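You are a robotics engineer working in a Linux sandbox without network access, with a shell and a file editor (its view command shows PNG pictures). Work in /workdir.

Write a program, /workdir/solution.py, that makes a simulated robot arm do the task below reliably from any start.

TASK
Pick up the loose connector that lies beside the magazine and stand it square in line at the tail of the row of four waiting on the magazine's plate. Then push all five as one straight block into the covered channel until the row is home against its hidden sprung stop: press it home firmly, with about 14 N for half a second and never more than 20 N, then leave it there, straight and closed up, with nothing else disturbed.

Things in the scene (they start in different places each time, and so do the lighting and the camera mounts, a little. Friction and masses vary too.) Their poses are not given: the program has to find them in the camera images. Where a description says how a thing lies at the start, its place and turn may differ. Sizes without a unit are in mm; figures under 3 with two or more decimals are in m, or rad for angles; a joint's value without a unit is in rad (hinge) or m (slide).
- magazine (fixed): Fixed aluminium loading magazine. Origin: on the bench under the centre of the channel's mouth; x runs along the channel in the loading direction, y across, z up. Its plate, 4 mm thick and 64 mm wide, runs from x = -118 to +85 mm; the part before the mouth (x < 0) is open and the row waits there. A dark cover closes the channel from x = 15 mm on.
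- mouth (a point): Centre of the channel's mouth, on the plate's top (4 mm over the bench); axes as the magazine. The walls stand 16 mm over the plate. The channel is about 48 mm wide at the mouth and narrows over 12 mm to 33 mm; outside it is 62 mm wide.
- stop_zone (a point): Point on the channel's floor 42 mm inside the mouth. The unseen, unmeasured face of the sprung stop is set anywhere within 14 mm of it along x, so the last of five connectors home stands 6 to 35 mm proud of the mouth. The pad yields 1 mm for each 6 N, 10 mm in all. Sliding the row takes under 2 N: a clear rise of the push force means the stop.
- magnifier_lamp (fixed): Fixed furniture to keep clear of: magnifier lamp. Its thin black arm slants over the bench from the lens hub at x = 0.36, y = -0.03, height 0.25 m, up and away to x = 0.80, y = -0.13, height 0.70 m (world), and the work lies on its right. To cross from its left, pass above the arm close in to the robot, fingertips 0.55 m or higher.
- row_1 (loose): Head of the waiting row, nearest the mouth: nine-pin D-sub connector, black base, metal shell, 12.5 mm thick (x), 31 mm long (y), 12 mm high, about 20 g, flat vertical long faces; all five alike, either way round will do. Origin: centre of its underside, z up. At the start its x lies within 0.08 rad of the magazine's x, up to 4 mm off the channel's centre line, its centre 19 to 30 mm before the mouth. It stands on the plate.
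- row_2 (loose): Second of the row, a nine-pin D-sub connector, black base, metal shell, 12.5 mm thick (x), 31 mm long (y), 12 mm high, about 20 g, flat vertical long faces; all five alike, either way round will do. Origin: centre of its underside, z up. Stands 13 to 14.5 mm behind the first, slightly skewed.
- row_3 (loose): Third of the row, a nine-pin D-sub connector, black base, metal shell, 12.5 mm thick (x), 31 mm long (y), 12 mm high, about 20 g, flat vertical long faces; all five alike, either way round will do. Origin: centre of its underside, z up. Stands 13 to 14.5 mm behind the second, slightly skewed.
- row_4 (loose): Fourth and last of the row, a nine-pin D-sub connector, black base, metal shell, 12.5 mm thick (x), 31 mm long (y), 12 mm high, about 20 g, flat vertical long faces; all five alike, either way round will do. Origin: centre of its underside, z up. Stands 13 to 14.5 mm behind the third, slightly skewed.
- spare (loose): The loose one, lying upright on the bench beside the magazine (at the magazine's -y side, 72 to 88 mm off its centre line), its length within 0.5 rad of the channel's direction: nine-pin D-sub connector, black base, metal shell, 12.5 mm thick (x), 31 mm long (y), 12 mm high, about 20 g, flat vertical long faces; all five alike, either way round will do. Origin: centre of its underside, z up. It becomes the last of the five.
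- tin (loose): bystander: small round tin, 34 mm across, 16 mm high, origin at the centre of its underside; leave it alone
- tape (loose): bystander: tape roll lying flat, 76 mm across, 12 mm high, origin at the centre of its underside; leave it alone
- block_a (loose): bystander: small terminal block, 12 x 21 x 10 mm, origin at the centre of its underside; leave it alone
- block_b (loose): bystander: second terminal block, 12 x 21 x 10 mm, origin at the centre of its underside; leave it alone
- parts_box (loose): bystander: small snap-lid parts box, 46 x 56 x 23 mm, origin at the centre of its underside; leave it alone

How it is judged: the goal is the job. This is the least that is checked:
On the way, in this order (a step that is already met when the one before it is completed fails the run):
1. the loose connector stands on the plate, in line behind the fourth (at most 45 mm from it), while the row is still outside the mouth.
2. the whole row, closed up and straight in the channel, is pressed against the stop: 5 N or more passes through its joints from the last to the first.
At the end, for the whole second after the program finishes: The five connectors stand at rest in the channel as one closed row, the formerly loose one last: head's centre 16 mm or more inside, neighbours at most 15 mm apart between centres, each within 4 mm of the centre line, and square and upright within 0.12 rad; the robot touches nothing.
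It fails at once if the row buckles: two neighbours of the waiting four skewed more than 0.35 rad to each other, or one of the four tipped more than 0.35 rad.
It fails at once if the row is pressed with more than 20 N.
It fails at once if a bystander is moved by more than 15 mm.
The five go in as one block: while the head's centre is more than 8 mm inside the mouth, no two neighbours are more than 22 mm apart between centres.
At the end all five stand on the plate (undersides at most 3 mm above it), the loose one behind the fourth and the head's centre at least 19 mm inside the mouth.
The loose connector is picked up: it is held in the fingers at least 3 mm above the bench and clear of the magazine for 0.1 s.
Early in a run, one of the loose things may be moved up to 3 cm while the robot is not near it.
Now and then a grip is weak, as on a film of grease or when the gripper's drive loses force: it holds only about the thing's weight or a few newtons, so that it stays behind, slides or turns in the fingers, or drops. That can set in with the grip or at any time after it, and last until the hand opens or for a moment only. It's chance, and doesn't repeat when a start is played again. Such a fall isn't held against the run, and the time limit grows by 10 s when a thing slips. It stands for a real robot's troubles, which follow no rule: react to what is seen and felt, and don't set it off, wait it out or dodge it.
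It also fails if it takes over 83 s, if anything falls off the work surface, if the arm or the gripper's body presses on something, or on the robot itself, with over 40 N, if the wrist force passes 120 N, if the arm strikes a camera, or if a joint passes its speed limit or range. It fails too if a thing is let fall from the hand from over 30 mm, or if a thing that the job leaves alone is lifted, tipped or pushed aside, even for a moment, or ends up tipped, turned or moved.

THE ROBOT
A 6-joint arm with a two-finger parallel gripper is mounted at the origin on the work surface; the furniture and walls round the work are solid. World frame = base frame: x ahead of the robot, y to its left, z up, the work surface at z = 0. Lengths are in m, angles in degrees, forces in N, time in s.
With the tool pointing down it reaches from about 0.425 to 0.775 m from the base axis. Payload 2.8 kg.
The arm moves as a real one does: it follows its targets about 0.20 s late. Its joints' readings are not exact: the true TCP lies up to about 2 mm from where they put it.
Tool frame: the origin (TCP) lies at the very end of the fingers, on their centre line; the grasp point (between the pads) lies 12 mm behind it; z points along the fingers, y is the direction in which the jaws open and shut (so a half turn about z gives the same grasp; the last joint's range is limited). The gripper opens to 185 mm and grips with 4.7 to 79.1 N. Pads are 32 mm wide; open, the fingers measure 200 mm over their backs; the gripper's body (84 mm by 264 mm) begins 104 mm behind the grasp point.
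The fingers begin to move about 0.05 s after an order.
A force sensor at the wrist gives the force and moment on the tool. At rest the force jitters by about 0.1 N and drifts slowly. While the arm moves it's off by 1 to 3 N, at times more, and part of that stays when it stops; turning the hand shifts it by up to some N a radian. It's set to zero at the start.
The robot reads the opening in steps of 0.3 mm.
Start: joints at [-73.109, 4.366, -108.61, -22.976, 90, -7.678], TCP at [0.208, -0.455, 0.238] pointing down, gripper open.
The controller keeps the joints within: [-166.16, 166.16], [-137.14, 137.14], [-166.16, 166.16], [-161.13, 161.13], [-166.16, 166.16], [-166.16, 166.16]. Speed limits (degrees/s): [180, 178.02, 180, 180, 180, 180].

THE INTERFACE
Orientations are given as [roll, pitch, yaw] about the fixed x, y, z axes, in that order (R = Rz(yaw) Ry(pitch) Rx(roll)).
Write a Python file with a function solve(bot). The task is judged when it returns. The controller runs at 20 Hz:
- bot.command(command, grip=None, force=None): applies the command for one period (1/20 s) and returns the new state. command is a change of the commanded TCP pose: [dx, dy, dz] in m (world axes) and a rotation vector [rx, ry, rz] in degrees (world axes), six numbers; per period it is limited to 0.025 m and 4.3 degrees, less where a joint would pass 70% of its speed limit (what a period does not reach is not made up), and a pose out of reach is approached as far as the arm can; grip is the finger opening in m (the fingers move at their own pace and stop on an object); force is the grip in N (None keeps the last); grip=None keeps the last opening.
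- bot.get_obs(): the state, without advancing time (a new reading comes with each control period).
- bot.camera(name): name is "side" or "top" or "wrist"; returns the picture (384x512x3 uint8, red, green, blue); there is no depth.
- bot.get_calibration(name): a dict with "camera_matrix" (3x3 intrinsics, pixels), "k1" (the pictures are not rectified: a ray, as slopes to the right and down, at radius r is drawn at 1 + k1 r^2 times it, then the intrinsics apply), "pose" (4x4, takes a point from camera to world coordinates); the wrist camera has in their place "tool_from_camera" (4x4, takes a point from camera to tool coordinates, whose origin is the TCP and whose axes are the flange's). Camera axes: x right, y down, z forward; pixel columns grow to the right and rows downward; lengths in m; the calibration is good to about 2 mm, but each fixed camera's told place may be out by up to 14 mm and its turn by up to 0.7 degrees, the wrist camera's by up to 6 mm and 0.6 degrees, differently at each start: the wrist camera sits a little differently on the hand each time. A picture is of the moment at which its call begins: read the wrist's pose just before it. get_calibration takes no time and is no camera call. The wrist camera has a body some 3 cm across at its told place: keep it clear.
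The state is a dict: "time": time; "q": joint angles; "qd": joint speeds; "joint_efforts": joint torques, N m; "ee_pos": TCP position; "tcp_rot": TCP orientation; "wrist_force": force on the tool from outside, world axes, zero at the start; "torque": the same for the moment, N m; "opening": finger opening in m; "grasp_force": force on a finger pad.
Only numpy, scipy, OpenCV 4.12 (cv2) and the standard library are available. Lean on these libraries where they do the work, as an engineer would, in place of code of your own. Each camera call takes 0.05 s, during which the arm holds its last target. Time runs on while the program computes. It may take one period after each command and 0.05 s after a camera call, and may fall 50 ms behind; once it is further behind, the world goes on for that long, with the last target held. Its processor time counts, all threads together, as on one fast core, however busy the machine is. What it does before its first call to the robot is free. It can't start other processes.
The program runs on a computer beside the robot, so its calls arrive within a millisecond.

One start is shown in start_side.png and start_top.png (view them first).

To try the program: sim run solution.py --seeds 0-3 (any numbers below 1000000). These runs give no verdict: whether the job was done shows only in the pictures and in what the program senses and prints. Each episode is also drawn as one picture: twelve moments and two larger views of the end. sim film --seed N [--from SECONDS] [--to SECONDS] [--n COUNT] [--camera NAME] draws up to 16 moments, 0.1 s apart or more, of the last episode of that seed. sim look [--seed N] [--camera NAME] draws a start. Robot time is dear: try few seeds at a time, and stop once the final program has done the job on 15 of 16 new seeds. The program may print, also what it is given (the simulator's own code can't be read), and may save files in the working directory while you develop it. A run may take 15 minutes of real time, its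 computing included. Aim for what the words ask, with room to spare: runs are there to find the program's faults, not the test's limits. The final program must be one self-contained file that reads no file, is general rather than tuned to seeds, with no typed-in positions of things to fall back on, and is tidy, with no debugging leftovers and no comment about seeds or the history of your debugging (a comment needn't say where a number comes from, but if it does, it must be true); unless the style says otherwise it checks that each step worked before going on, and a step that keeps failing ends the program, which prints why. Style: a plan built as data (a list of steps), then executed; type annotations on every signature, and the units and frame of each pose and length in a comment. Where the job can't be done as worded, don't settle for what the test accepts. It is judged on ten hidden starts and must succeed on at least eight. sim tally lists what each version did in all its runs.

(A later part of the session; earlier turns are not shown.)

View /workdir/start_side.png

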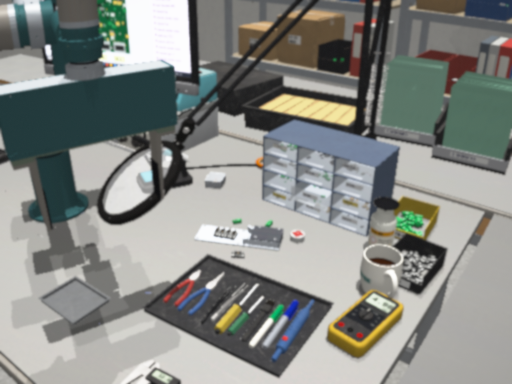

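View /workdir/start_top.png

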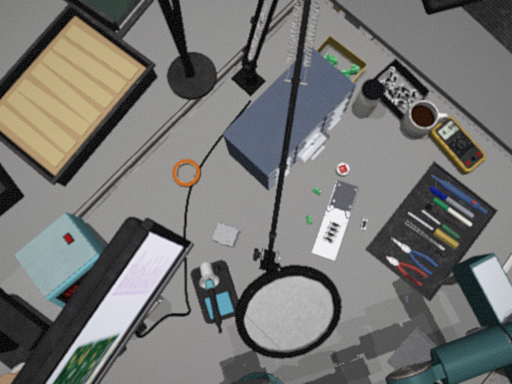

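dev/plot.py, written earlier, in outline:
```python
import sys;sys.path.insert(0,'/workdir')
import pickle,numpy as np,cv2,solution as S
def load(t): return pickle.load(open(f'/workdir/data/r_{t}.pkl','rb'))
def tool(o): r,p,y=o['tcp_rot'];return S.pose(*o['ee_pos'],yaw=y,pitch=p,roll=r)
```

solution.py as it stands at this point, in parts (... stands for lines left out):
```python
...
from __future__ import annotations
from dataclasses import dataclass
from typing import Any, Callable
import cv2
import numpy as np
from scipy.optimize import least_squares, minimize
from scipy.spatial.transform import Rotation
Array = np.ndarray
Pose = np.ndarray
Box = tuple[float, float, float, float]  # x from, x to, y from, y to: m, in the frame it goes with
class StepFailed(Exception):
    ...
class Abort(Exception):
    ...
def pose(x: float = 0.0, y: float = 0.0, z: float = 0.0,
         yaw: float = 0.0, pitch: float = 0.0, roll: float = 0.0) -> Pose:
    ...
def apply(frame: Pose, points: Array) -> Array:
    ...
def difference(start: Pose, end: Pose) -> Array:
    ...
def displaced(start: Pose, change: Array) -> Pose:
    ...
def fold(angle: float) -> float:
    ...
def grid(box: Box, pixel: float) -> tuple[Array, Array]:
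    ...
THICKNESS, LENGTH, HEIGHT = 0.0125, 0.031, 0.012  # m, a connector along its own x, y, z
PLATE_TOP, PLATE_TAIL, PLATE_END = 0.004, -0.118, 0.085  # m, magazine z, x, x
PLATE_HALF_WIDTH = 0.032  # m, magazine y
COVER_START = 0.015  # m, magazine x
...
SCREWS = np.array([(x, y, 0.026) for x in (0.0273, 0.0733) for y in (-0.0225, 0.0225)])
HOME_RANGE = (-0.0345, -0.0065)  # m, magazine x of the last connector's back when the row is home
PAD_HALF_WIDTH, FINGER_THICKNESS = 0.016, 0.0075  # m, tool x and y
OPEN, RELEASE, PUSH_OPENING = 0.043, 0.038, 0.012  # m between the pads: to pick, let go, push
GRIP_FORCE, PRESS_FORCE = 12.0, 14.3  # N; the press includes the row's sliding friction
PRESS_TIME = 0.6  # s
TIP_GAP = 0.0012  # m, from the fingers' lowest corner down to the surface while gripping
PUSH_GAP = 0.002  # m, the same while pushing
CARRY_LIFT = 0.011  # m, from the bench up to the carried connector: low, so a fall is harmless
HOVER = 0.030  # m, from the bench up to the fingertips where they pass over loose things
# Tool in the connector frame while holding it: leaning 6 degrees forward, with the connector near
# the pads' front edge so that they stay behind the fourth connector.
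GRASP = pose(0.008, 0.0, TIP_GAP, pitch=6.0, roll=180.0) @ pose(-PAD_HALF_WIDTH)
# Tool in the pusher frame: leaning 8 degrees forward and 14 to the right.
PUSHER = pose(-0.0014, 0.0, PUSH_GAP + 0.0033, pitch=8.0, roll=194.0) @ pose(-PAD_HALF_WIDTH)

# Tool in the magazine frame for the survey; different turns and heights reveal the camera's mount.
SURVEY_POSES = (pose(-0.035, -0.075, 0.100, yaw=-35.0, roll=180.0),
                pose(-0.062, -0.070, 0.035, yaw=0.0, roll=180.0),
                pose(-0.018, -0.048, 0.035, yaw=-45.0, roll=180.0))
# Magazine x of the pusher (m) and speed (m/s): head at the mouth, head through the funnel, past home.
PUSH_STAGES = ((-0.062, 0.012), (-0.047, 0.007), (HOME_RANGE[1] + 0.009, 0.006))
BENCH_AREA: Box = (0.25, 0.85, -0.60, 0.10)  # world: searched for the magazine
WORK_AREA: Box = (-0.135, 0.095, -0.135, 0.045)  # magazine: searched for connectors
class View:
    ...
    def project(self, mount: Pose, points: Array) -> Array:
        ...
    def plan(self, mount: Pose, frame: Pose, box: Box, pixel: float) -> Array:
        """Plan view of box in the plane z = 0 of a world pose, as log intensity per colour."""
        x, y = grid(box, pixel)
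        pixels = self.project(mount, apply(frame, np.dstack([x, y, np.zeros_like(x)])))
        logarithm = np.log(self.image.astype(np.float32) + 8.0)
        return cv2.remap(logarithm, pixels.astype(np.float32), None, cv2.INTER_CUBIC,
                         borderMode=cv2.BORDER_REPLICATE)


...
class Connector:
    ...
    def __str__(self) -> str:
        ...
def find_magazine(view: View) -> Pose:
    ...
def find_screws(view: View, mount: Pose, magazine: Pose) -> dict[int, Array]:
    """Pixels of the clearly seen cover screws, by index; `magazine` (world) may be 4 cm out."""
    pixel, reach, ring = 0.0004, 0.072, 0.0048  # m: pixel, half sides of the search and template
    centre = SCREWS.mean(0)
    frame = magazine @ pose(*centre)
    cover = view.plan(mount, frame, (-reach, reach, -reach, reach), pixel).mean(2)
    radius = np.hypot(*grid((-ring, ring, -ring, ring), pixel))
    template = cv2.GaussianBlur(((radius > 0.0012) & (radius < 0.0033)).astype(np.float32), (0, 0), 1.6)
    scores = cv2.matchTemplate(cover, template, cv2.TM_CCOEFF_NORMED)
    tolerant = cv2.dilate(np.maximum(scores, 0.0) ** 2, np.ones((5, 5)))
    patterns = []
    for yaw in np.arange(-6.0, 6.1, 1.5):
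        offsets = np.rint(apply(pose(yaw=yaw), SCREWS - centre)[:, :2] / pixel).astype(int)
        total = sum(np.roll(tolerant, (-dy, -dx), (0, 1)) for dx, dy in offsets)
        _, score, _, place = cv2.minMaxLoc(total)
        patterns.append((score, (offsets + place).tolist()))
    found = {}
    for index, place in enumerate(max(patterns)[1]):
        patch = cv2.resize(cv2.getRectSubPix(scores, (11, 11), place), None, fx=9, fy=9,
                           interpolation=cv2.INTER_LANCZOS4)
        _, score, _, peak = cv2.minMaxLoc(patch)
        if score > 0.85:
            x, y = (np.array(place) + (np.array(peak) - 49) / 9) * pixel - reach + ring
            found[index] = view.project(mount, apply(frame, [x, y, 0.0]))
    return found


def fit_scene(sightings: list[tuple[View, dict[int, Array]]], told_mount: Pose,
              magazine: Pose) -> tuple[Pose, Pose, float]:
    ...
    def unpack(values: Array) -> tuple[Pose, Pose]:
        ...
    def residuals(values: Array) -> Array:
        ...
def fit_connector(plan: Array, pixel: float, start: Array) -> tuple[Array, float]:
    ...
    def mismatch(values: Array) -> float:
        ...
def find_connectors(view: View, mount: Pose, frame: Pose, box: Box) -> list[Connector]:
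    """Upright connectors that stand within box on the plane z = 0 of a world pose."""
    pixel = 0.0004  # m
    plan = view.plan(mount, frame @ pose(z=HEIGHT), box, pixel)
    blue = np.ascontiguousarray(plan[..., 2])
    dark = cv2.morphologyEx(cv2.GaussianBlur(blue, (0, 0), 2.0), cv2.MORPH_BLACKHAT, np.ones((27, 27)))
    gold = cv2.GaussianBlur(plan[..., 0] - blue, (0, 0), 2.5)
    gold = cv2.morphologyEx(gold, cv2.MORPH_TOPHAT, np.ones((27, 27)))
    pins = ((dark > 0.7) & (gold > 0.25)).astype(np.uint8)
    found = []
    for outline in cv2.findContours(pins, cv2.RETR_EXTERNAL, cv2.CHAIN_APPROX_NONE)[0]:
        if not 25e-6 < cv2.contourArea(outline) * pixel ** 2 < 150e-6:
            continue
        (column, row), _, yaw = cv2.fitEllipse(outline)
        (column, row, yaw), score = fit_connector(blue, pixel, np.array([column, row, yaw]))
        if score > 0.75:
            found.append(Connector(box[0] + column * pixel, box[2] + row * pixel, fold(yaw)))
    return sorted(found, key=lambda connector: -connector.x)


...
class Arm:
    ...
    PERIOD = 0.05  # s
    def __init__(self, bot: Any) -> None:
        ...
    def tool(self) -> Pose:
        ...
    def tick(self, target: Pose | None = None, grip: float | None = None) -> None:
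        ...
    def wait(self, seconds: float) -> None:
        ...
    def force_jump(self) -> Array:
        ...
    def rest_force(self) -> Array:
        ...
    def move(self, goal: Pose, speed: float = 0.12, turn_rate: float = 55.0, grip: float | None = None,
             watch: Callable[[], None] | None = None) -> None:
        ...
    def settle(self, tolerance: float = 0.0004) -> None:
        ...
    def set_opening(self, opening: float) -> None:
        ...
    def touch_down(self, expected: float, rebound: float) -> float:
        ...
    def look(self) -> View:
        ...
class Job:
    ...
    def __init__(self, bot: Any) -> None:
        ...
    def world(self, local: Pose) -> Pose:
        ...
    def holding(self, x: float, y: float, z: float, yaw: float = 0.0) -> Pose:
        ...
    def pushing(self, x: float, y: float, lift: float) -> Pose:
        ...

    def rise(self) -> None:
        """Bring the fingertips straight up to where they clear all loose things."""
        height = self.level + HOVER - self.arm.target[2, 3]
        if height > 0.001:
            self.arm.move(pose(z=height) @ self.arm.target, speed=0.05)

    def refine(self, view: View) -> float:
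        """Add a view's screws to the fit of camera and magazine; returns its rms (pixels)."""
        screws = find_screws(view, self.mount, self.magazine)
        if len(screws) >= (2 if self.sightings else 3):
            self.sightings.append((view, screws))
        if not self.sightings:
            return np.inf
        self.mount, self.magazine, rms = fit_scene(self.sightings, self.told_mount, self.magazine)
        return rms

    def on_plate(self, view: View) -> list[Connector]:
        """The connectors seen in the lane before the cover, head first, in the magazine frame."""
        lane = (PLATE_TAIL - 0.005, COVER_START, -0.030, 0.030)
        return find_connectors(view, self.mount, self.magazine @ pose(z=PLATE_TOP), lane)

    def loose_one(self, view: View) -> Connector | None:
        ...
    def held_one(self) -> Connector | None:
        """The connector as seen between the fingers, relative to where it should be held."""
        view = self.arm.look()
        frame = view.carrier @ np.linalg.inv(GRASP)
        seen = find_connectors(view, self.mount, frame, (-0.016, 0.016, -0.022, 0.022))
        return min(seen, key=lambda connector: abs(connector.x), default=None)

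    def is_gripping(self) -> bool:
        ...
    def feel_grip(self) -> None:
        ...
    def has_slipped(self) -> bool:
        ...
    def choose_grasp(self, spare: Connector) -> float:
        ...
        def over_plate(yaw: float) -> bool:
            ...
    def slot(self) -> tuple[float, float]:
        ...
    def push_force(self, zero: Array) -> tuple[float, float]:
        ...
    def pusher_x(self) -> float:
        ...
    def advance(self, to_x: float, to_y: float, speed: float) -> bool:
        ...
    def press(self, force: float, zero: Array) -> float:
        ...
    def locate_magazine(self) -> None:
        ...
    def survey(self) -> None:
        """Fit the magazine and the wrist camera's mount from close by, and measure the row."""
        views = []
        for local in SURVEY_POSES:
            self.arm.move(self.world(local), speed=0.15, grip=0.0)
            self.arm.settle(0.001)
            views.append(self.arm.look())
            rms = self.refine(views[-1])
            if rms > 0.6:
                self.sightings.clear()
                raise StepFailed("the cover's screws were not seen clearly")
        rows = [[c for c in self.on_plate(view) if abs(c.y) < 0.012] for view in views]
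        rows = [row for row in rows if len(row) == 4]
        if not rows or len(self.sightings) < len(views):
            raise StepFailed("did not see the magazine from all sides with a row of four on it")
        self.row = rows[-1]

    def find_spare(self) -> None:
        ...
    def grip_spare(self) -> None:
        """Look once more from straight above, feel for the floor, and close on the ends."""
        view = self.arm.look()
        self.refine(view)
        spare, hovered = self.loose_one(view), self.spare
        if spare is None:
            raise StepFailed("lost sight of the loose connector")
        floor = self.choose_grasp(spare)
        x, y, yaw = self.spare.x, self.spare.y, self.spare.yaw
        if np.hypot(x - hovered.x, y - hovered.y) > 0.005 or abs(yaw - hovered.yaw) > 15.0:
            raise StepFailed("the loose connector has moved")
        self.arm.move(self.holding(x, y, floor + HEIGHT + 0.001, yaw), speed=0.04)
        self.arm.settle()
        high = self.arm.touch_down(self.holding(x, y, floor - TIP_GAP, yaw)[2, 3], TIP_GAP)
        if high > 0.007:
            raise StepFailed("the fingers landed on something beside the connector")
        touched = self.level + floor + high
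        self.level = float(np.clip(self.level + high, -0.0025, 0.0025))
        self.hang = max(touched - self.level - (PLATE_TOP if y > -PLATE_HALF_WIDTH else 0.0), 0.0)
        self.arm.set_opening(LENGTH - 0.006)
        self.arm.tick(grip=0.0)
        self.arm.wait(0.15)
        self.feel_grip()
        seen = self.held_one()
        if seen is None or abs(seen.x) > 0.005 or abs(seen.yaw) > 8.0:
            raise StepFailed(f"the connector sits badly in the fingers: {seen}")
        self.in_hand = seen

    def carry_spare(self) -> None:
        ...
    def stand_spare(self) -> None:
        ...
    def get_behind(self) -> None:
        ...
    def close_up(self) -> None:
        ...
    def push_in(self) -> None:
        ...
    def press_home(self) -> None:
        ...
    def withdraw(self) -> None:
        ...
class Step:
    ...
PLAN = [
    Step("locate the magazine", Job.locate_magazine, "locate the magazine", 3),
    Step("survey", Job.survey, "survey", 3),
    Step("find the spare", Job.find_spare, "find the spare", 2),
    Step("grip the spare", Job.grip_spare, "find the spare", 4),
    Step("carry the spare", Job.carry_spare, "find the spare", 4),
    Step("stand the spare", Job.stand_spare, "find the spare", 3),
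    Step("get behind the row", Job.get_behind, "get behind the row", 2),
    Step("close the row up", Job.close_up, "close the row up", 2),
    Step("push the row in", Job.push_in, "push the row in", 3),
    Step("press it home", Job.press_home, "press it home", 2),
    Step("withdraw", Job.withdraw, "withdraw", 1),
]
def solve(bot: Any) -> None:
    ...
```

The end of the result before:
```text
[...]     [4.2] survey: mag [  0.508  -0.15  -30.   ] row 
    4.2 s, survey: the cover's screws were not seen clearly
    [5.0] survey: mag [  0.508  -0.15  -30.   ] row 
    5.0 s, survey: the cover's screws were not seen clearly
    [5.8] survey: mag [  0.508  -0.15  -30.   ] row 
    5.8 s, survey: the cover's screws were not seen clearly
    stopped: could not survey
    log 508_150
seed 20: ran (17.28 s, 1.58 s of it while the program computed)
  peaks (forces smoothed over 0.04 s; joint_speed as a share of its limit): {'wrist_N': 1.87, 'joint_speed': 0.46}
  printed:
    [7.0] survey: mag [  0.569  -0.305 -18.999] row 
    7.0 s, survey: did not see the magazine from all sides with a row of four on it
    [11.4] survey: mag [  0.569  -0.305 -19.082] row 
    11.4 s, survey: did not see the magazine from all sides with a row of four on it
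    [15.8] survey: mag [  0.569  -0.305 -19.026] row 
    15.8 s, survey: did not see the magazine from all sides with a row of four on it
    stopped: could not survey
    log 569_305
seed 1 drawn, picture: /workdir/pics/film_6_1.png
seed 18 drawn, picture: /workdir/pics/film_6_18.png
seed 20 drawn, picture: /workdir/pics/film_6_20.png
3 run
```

```bash
cd /workdir/dev; cat > shots.py <<'E'
from plot import *
ims=[]
for a in sys.argv[1:]:
    t,ix=a.split(':');d=load(t)
    ims+=[d['shots'][int(i)][3][...,::-1] for i in ix.split(',')]
while len(ims)%3:ims.append(ims[0]*0)
cv2.imwrite('../m.png',np.vstack([np.hstack(ims[i:i+3]) for i in range(0,len(ims),3)]))
E
python3 shots.py 477_196:1,2,3,4,5,6 508_150:0,1,2 569_305:1,2,3
```

View /workdir/m.png

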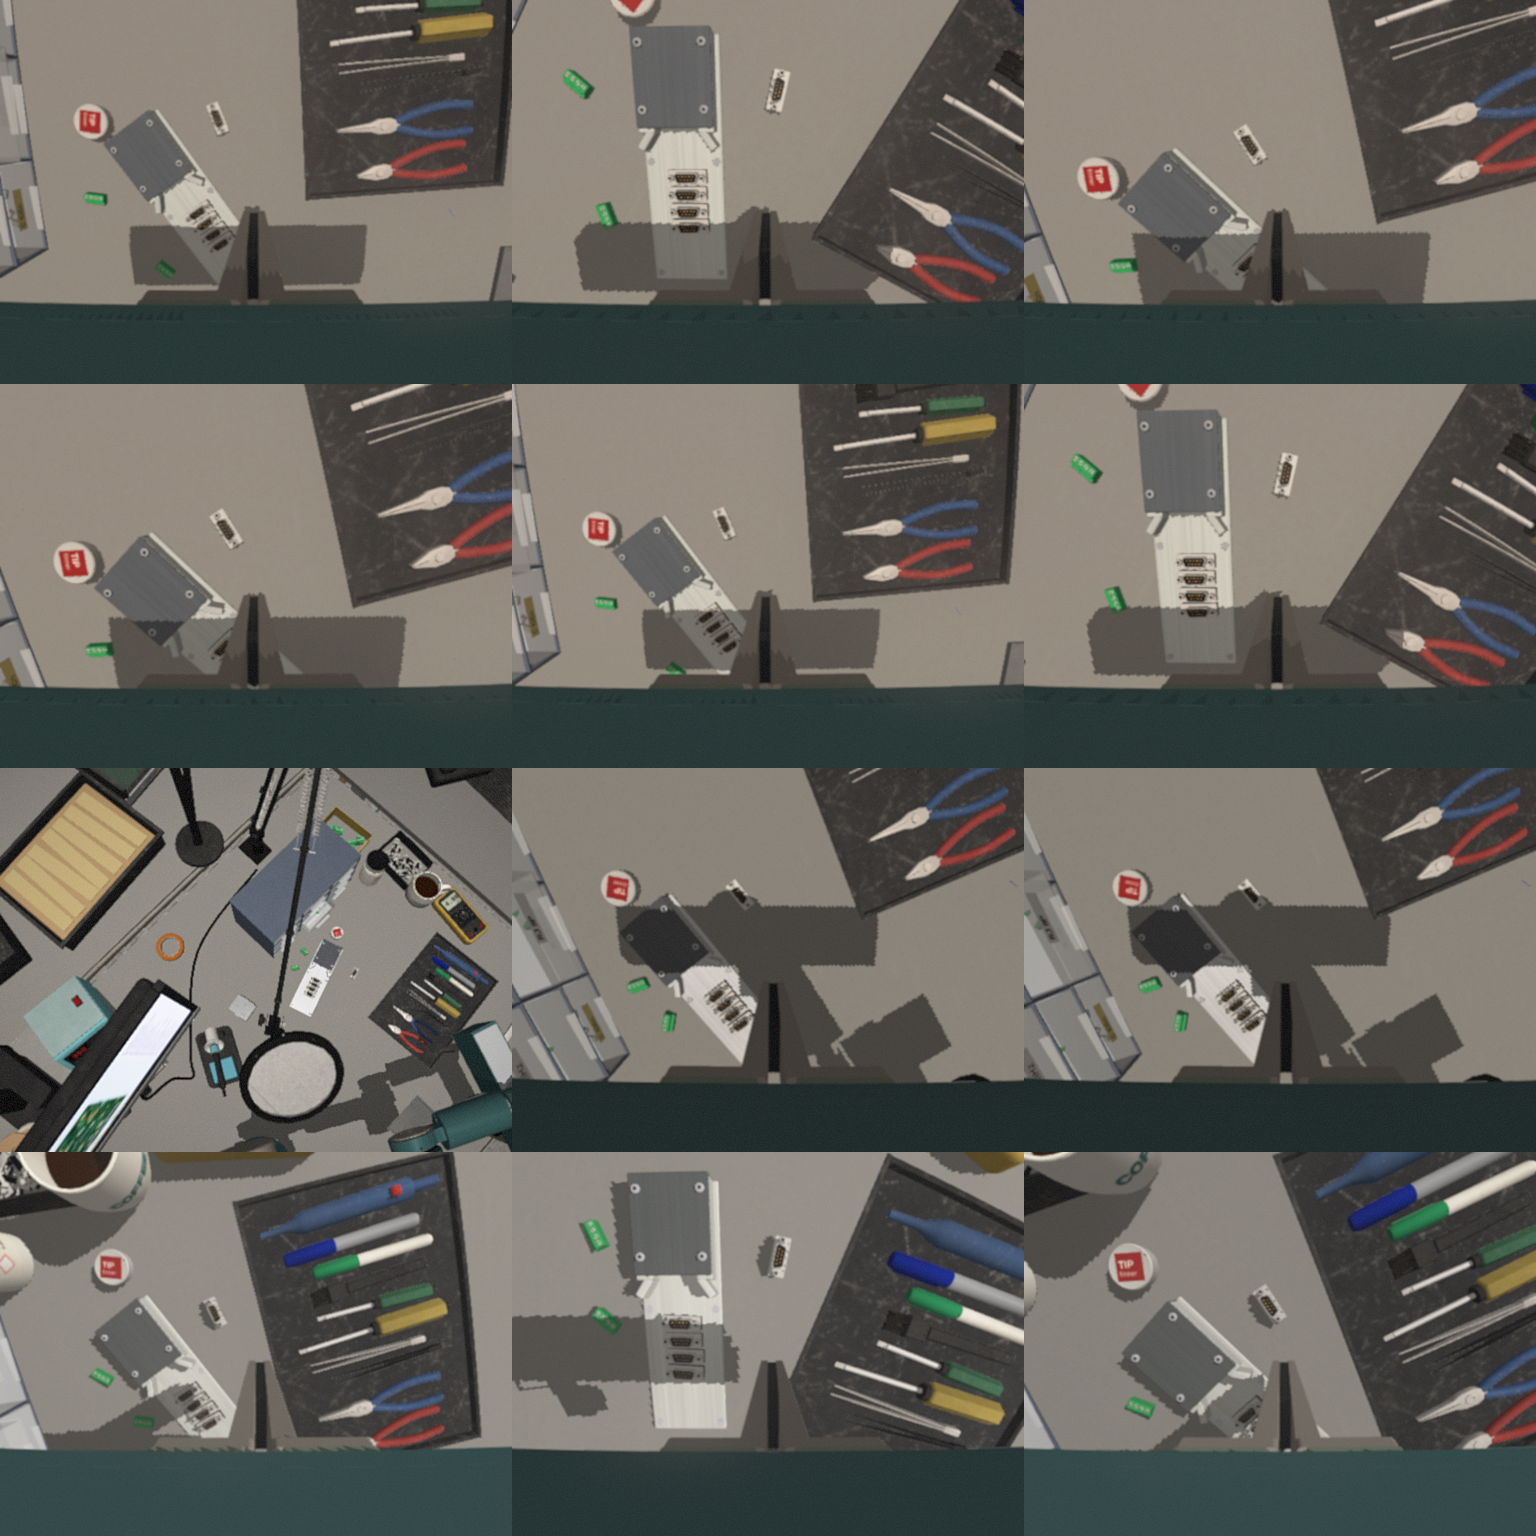

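```bash
cd /workdir/dev; cat > t2.py <<'E'
from plot import *
rows=[]
for a in sys.argv[1:]:
  t,ix=a.split(':');d=load(t)
  for i in ix.split(','):
    _,_,o,im=d['shots'][int(i)];v=S.View(im,d['cal']['wrist'],tool(o))
    plan=v.plan(d['mount'],d['mag']@S.pose(z=.014),(-.09,.09,-.11,.04),.0004)
    blue=plan[...,2].copy();dark=cv2.morphologyEx(cv2.GaussianBlur(blue,(0,0),2.0),cv2.MORPH_BLACKHAT,np.ones((27,27)))
    gold=cv2.morphologyEx(cv2.GaussianBlur(plan[...,0]-blue,(0,0),2.5),cv2.MORPH_TOPHAT,np.ones((27,27)))
    f=lambda a,m:cv2.applyColorMap(np.clip(a/m*255,0,255).astype(np.uint8),cv2.COLORMAP_TURBO)
    rows.append(np.hstack([np.clip((np.exp(plan)[...,::-1]/255)**.7*255,0,255).astype(np.uint8),f(dark,2),f(gold,.6)]))
cv2.imwrite('../m.png',np.vstack(rows))
E
python3 t2.py 477_196:2,7,8 508_150:1 569_305:2
```

View /workdir/m.png

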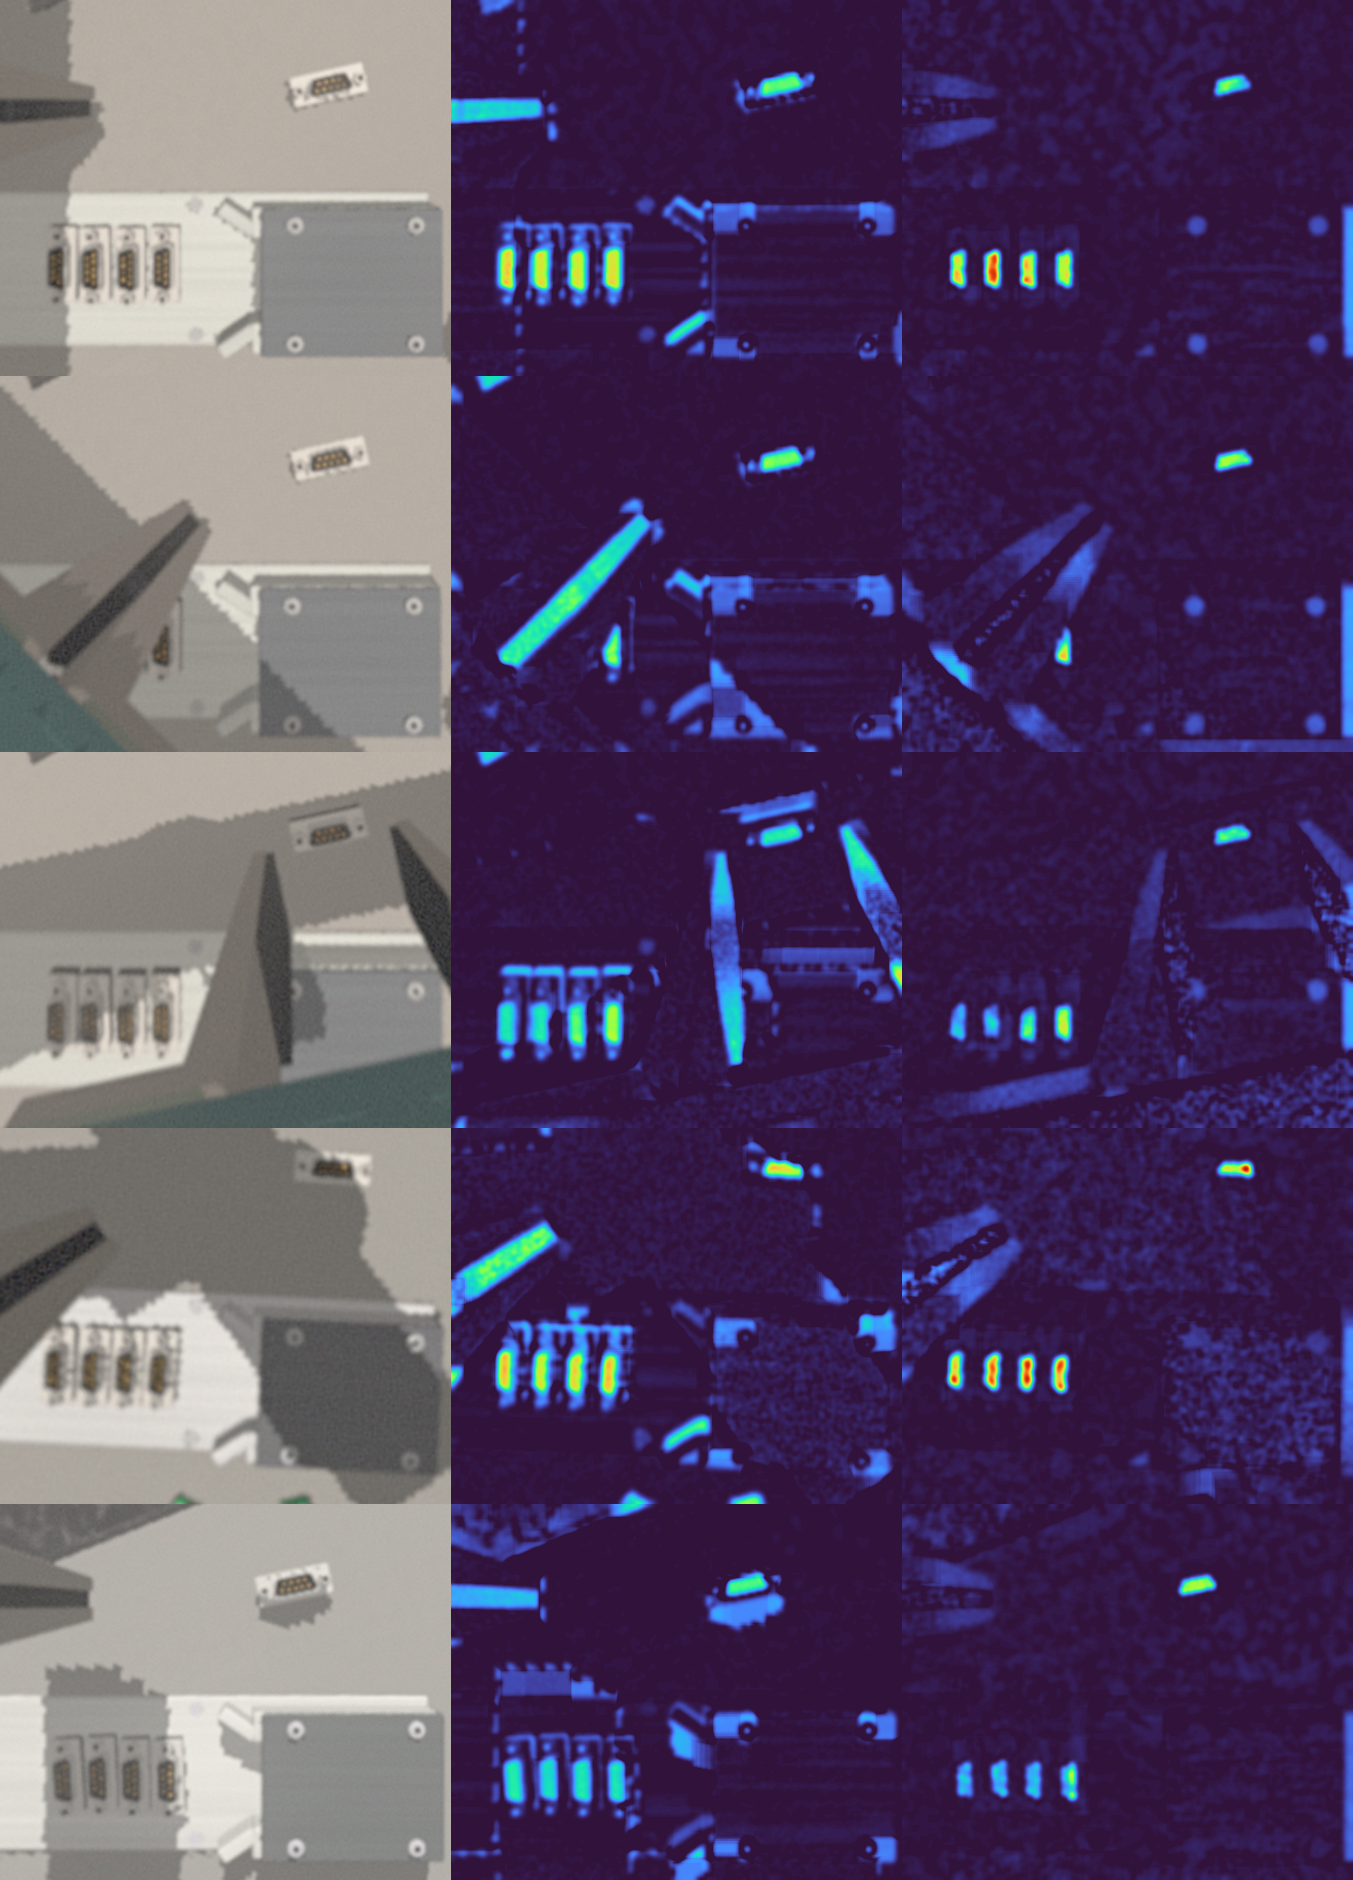

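```bash
cd /workdir; cat > dev/ed.py <<'E'
s=open('/workdir/solution.py').read()
def rep(a,b):
    global s
    assert s.count(a)==1,(s.count(a),a)
    s=s.replace(a,b)
def between(a,b,new):
    global s
    i=s.index(a);j=s.index(b,i);s=s[:i]+new+s[j:]
def save(): open('/workdir/solution.py','w').write(s)
E
cd dev; python3 - <<'E'
from ed import *
rep("""        logarithm = np.log(self.image.astype(np.float32) + 8.0)
""","""        black = cv2.blur(self.image, (5, 5)).min()  # haze lifts the black level
        logarithm = np.log(np.maximum(self.image.astype(np.float32) - black, 0.0) + 14.0)
""")
rep("""    template = cv2.GaussianBlur(((radius > 0.0012) & (radius < 0.0033)).astype(np.float32), (0, 0), 1.6)
""","""    distance = (view.carrier @ mount)[2, 3] - centre[2]  # m, from the cover up to the camera
    blur = 0.9 * distance / view.calibration["camera_matrix"][0, 0] / pixel
    template = cv2.GaussianBlur(((radius > 0.0012) & (radius < 0.0033)).astype(np.float32), (0, 0), blur)
""")
rep("score > 0.85","score > 0.78")
between("    pins = ((dark","    return sorted(found","""    pins = cv2.GaussianBlur(np.sqrt(dark * gold), (0, 0), 2.0)  # gold pins in a black insert
    nearby = cv2.dilate(pins, np.ones((27, 27)))
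    blobs = ((nearby > 0.2) & (pins > 0.55 * nearby)).astype(np.uint8)
    found = []
    for outline in cv2.findContours(blobs, cv2.RETR_EXTERNAL, cv2.CHAIN_APPROX_NONE)[0]:
        if not 30e-6 < cv2.contourArea(outline) * pixel ** 2 < 150e-6:
            continue
        (column, row), _, yaw = cv2.fitEllipse(outline)
        (column, row, yaw), score = fit_connector(blue, pixel, np.array([column, row, yaw]))
        if score > 0.72:
            found.append(Connector(box[0] + column * pixel, box[2] + row * pixel, fold(yaw)))
""")
rep("pose(-0.035, -0.075, 0.100,","pose(-0.035, -0.075, 0.085,")
between("    def refine(","    def on_plate","""    def refine(self, view: View) -> bool:
        \"\"\"Add a view's screws to the fit of camera and magazine; False if they are not seen or misfit.\"\"\"
        screws = find_screws(view, self.mount, self.magazine)
        if len(screws) < 3:
            return False
        mount, magazine, rms = fit_scene([*self.sightings, (view, screws)], self.told_mount, self.magazine)
        if rms > 0.5:
            return False
        self.sightings.append((view, screws))
        self.mount, self.magazine = mount, magazine
        return True

""")
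between("        views = []\n","        self.row = rows[-1]","""        views, turns = [], []
        for local in SURVEY_POSES:
            self.arm.move(self.world(local), speed=0.15, grip=0.0)
            self.arm.settle(0.001)
            views.append(self.arm.look())
            if self.refine(views[-1]):
                turns.append(self.arm.state["tcp_rot"][2])
        if not turns or np.ptp(turns) < 30.0:
            raise StepFailed("did not see the cover's screws from two sides")
        rows = [[c for c in self.on_plate(view) if abs(c.y) < 0.012] for view in views[:2]]
        rows = [row for row in rows if len(row) == 4]
        if not rows:
            raise StepFailed("did not see a row of four on the plate")
""")
rep("""        view = self.arm.look()
        self.refine(view)
        spare, hovered = self.loose_one(view), self.spare""","""        spare, hovered = self.loose_one(self.arm.look()), self.spare""")
save()
E
cat > t3.py <<'E'
from plot import *
cv2.setNumThreads(1)
of=S.fit_connector;sc=[]
def w(*a):
    r=of(*a);sc.append(round(r[1],2));return r
S.fit_connector=w
om=cv2.minMaxLoc;ss=[]
def mm(a):
    r=om(a)
    if a.shape==(99,99):ss.append(round(r[1],2))
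    return r
cv2.minMaxLoc=mm
for t in sys.argv[1:]:
  d=load(t);print(t)
  for st,n,o,im in d['shots'][1:12]:
    v=S.View(im,d['cal']['wrist'],tool(o));sc.clear();ss.clear()
    if st=='survey':S.find_screws(v,d['mount'],d['mag'])
    c=S.find_connectors(v,d['mount'],d['mag']@S.pose(z=.004),S.WORK_AREA)
    print('  ',st[:8],ss,sc,*[f'({k.x*1e3:.1f},{k.y*1e3:.1f},{k.yaw:.0f})' for k in c])
E
python3 t3.py 477_196 508_150 569_305 532_246
```

```text
477_196
   survey [0.97, 0.9, 0.98, 0.91] [np.float64(0.94), np.float64(0.9), np.float64(0.94), np.float64(0.94), np.float64(0.62), np.float64(0.95)] (41.5,-76.4,77) (-24.7,-3.4,1) (-39.1,-2.4,2) (-53.3,-2.9,-1) (-67.0,-3.2,2)
   survey [0.97, 0.91, 0.93, 0.87] [np.float64(0.95), np.float64(0.96), np.float64(0.94), np.float64(0.94), np.float64(0.64), np.float64(0.95)] (41.6,-76.0,77) (-25.2,-3.4,0) (-39.2,-2.8,-0) (-53.4,-3.1,-1) (-67.0,-3.3,1)
   survey [0.97, 0.89, 0.95, 0.85] [np.float64(0.86), np.float64(0.96)] (41.8,-76.7,78) (-24.6,-3.0,4)
   find the [] [np.float64(0.86), np.float64(0.96)] (41.8,-76.7,77) (-24.6,-3.1,4)
   find the [] [np.float64(0.93), np.float64(0.94), np.float64(0.92), np.float64(0.92), np.float64(0.95)] (41.6,-76.7,77) (-25.0,-3.1,-2) (-39.3,-2.8,0) (-53.8,-3.0,-1) (-67.1,-3.3,1)
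   find the [] [np.float64(0.95), np.float64(0.94), np.float64(0.96), np.float64(0.94), np.float64(0.5), np.float64(0.43), np.float64(0.96)] (41.5,-76.0,77) (-24.7,-3.3,0) (-39.0,-2.8,0) (-53.8,-3.1,-1) (-67.0,-3.3,1)
   find the [] [np.float64(0.86), np.float64(0.96)] (41.9,-76.7,78) (-24.6,-3.0,4)
   grip the [] [np.float64(0.88), np.float64(0.84), np.float64(0.92), np.float64(0.89), np.float64(0.6), np.float64(0.96)] (41.6,-77.7,77) (-24.9,-3.4,0) (-39.1,-3.3,0) (-54.1,-3.5,0) (-66.9,-3.7,1)
   find the [] [np.float64(0.88), np.float64(0.92), np.float64(0.84), np.float64(0.89), np.float64(0.6), np.float64(0.96)] (41.6,-77.7,77) (-25.3,-3.3,0) (-39.1,-3.2,1) (-54.0,-3.6,1) (-66.8,-3.8,1)
   find the [] [np.float64(0.91), np.float64(0.59), np.float64(0.95)] (41.6,-76.7,77) (-25.1,-3.1,-4)
   find the [] [np.float64(0.95), np.float64(0.94), np.float64(0.96), np.float64(0.93), np.float64(0.96)] (41.5,-76.0,77) (-24.9,-3.3,1) (-39.2,-2.9,0) (-53.4,-3.1,-0) (-67.4,-3.3,1)
508_150
   survey [0.98, 0.57, 0.82, 0.94] [np.float64(0.92), np.float64(0.91), np.float64(0.91), np.float64(0.9), np.float64(0.65), np.float64(0.62), np.float64(0.64), np.float64(0.46), np.float64(0.88)] (42.7,-93.5,-84) (-26.2,-12.6,6) (-39.5,-13.2,4) (-53.2,-13.6,4) (-67.5,-14.2,4)
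   survey [0.98, 0.64, 0.81, 0.94] [np.float64(0.91), np.float64(0.91), np.float64(0.9), np.float64(0.91), np.float64(0.67), np.float64(0.42), np.float64(0.88)] (42.7,-93.4,-84) (-26.2,-12.8,5) (-39.6,-13.1,4) (-53.2,-13.5,4) (-67.6,-14.2,3)
   survey [0.98, 0.64, 0.81, 0.93] [np.float64(0.91), np.float64(0.91), np.float64(0.9), np.float64(0.91), np.float64(0.61), np.float64(0.33), np.float64(0.62), np.float64(0.88)] (42.7,-93.5,-84) (-26.2,-12.9,6) (-39.6,-13.1,4) (-53.2,-13.5,4) (-67.6,-14.2,3)
569_305
   survey [0.97, 0.95, 0.97, 0.95] [np.float64(0.92), np.float64(0.92), np.float64(0.9), np.float64(0.9), np.float64(0.7), np.float64(0.6), np.float64(0.89)] (27.9,-78.2,78) (-23.3,0.6,-1) (-37.0,0.8,0) (-50.8,-0.5,-2) (-64.4,0.2,-4)
   survey [0.95, 0.94, 0.96, 0.94] [np.float64(0.95), np.float64(0.97), np.float64(0.98), np.float64(0.96), np.float64(0.93)] (27.7,-77.5,78) (-23.7,0.2,-3) (-37.4,-0.2,-1) (-50.8,-0.9,-2) (-64.6,-0.1,-4)
   survey [0.96, 0.94, 0.95, 0.93] [np.float64(0.97), np.float64(0.92)] (28.1,-77.9,78) (-23.4,0.3,-2)
   survey [0.96, 0.95, 0.96, 0.95] [np.float64(0.93), np.float64(0.9), np.float64(0.91), np.float64(0.91), np.float64(0.9)] (28.0,-77.9,78) (-23.1,1.1,-2) (-37.3,0.6,-2) (-50.8,-0.6,-2) (-64.4,0.2,-4)
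   survey [0.96, 0.94, 0.96, 0.95] [np.float64(0.95), np.float64(0.98), np.float64(0.97), np.float64(0.95), np.float64(0.93)] (27.7,-77.5,78) (-23.7,0.2,-4) (-37.4,-0.1,-1) (-50.7,-0.9,-2) (-64.6,-0.1,-3)
   survey [0.96, 0.94, 0.95, 0.94] [np.float64(0.97), np.float64(0.92)] (28.0,-77.9,78) (-23.4,0.3,-2)
   survey [0.95, 0.94, 0.96, 0.96] [np.float64(0.91), np.float64(0.9), np.float64(0.93), np.float64(0.9), np.float64(0.7), np.float64(0.62), np.float64(0.89)] (27.9,-77.9,78) (-23.2,1.1,-3) (-37.3,0.6,-1) (-50.8,-0.6,-3) (-64.4,0.2,-4)
   survey [0.96, 0.94, 0.96, 0.94] [np.float64(0.95), np.float64(0.97), np.float64(0.98), np.float64(0.96), np.float64(0.93)] (27.8,-77.5,78) (-23.7,0.2,-4) (-37.4,-0.2,-1) (-50.7,-0.9,-2) (-64.6,-0.1,-3)
   survey [0.95, 0.94, 0.95, 0.93] [np.float64(0.97), np.float64(0.92)] (28.0,-78.0,78) (-23.5,0.3,-2)
532_246
   survey [0.59, 0.95, 0.97, 0.95] [np.float64(0.89), np.float64(0.88), np.float64(0.91), np.float64(0.89), np.float64(0.6), np.float64(0.95)] (23.3,-81.9,-66) (-24.7,3.8,-3) (-38.1,3.9,-5) (-51.1,5.3,-5) (-65.4,5.9,-5)
   survey [0.99, 0.95, 0.98, 0.95] [np.float64(0.93), np.float64(0.96), np.float64(0.97), np.float64(0.96), np.float64(0.54), np.float64(0.56), np.float64(0.56), np.float64(0.95)] (22.9,-81.4,-66) (-24.9,3.7,-4) (-38.2,3.8,-6) (-51.3,5.2,-6) (-65.6,5.9,-5)
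   survey [0.97, 0.93, 0.97, 0.77] [np.float64(0.92), np.float64(0.97)] (23.3,-81.8,-67) (-25.0,3.8,-4)
   find the [] [np.float64(0.91), np.float64(0.97)] (23.4,-81.8,-66) (-25.0,3.9,-4)
   grip the [] [np.float64(0.41), np.float64(0.61), np.float64(0.66), np.float64(0.91)] (23.6,-82.9,-67)
   grip the [] [np.float64(0.89)] (22.8,-83.0,-67)
   carry th [] [np.float64(0.91)] (20.3,-78.5,-67)
   carry th [] [np.float64(0.97), np.float64(0.96), np.float64(0.96), np.float64(0.93), np.float64(0.55), np.float64(0.96), np.float64(0.51)] (-25.0,3.8,-4) (-38.0,3.9,-6) (-51.2,5.3,-6) (-65.7,6.2,-5) (-89.2,-50.9,0)
   stand th [] [np.float64(0.58), np.float64(0.97), np.float64(0.97), np.float64(0.97), np.float64(0.94), np.float64(0.96)] (-24.2,3.7,-5) (-37.7,3.9,-5) (-50.7,5.3,-6) (-65.2,6.1,-6) (-85.4,5.6,1)
   push the [] [np.float64(0.97), np.float64(0.97), np.float64(0.97), np.float64(0.97), np.float64(0.95), np.float64(0.59)] (4.4,0.3,1) (-8.1,0.4,1) (-20.7,1.6,1) (-33.2,2.0,1) (-45.7,0.3,1)
   withdraw [] [np.float64(0.56), np.float64(0.97), np.float64(0.97), np.float64(0.57)] (7.2,0.8,0) (-5.9,-0.0,1)
```

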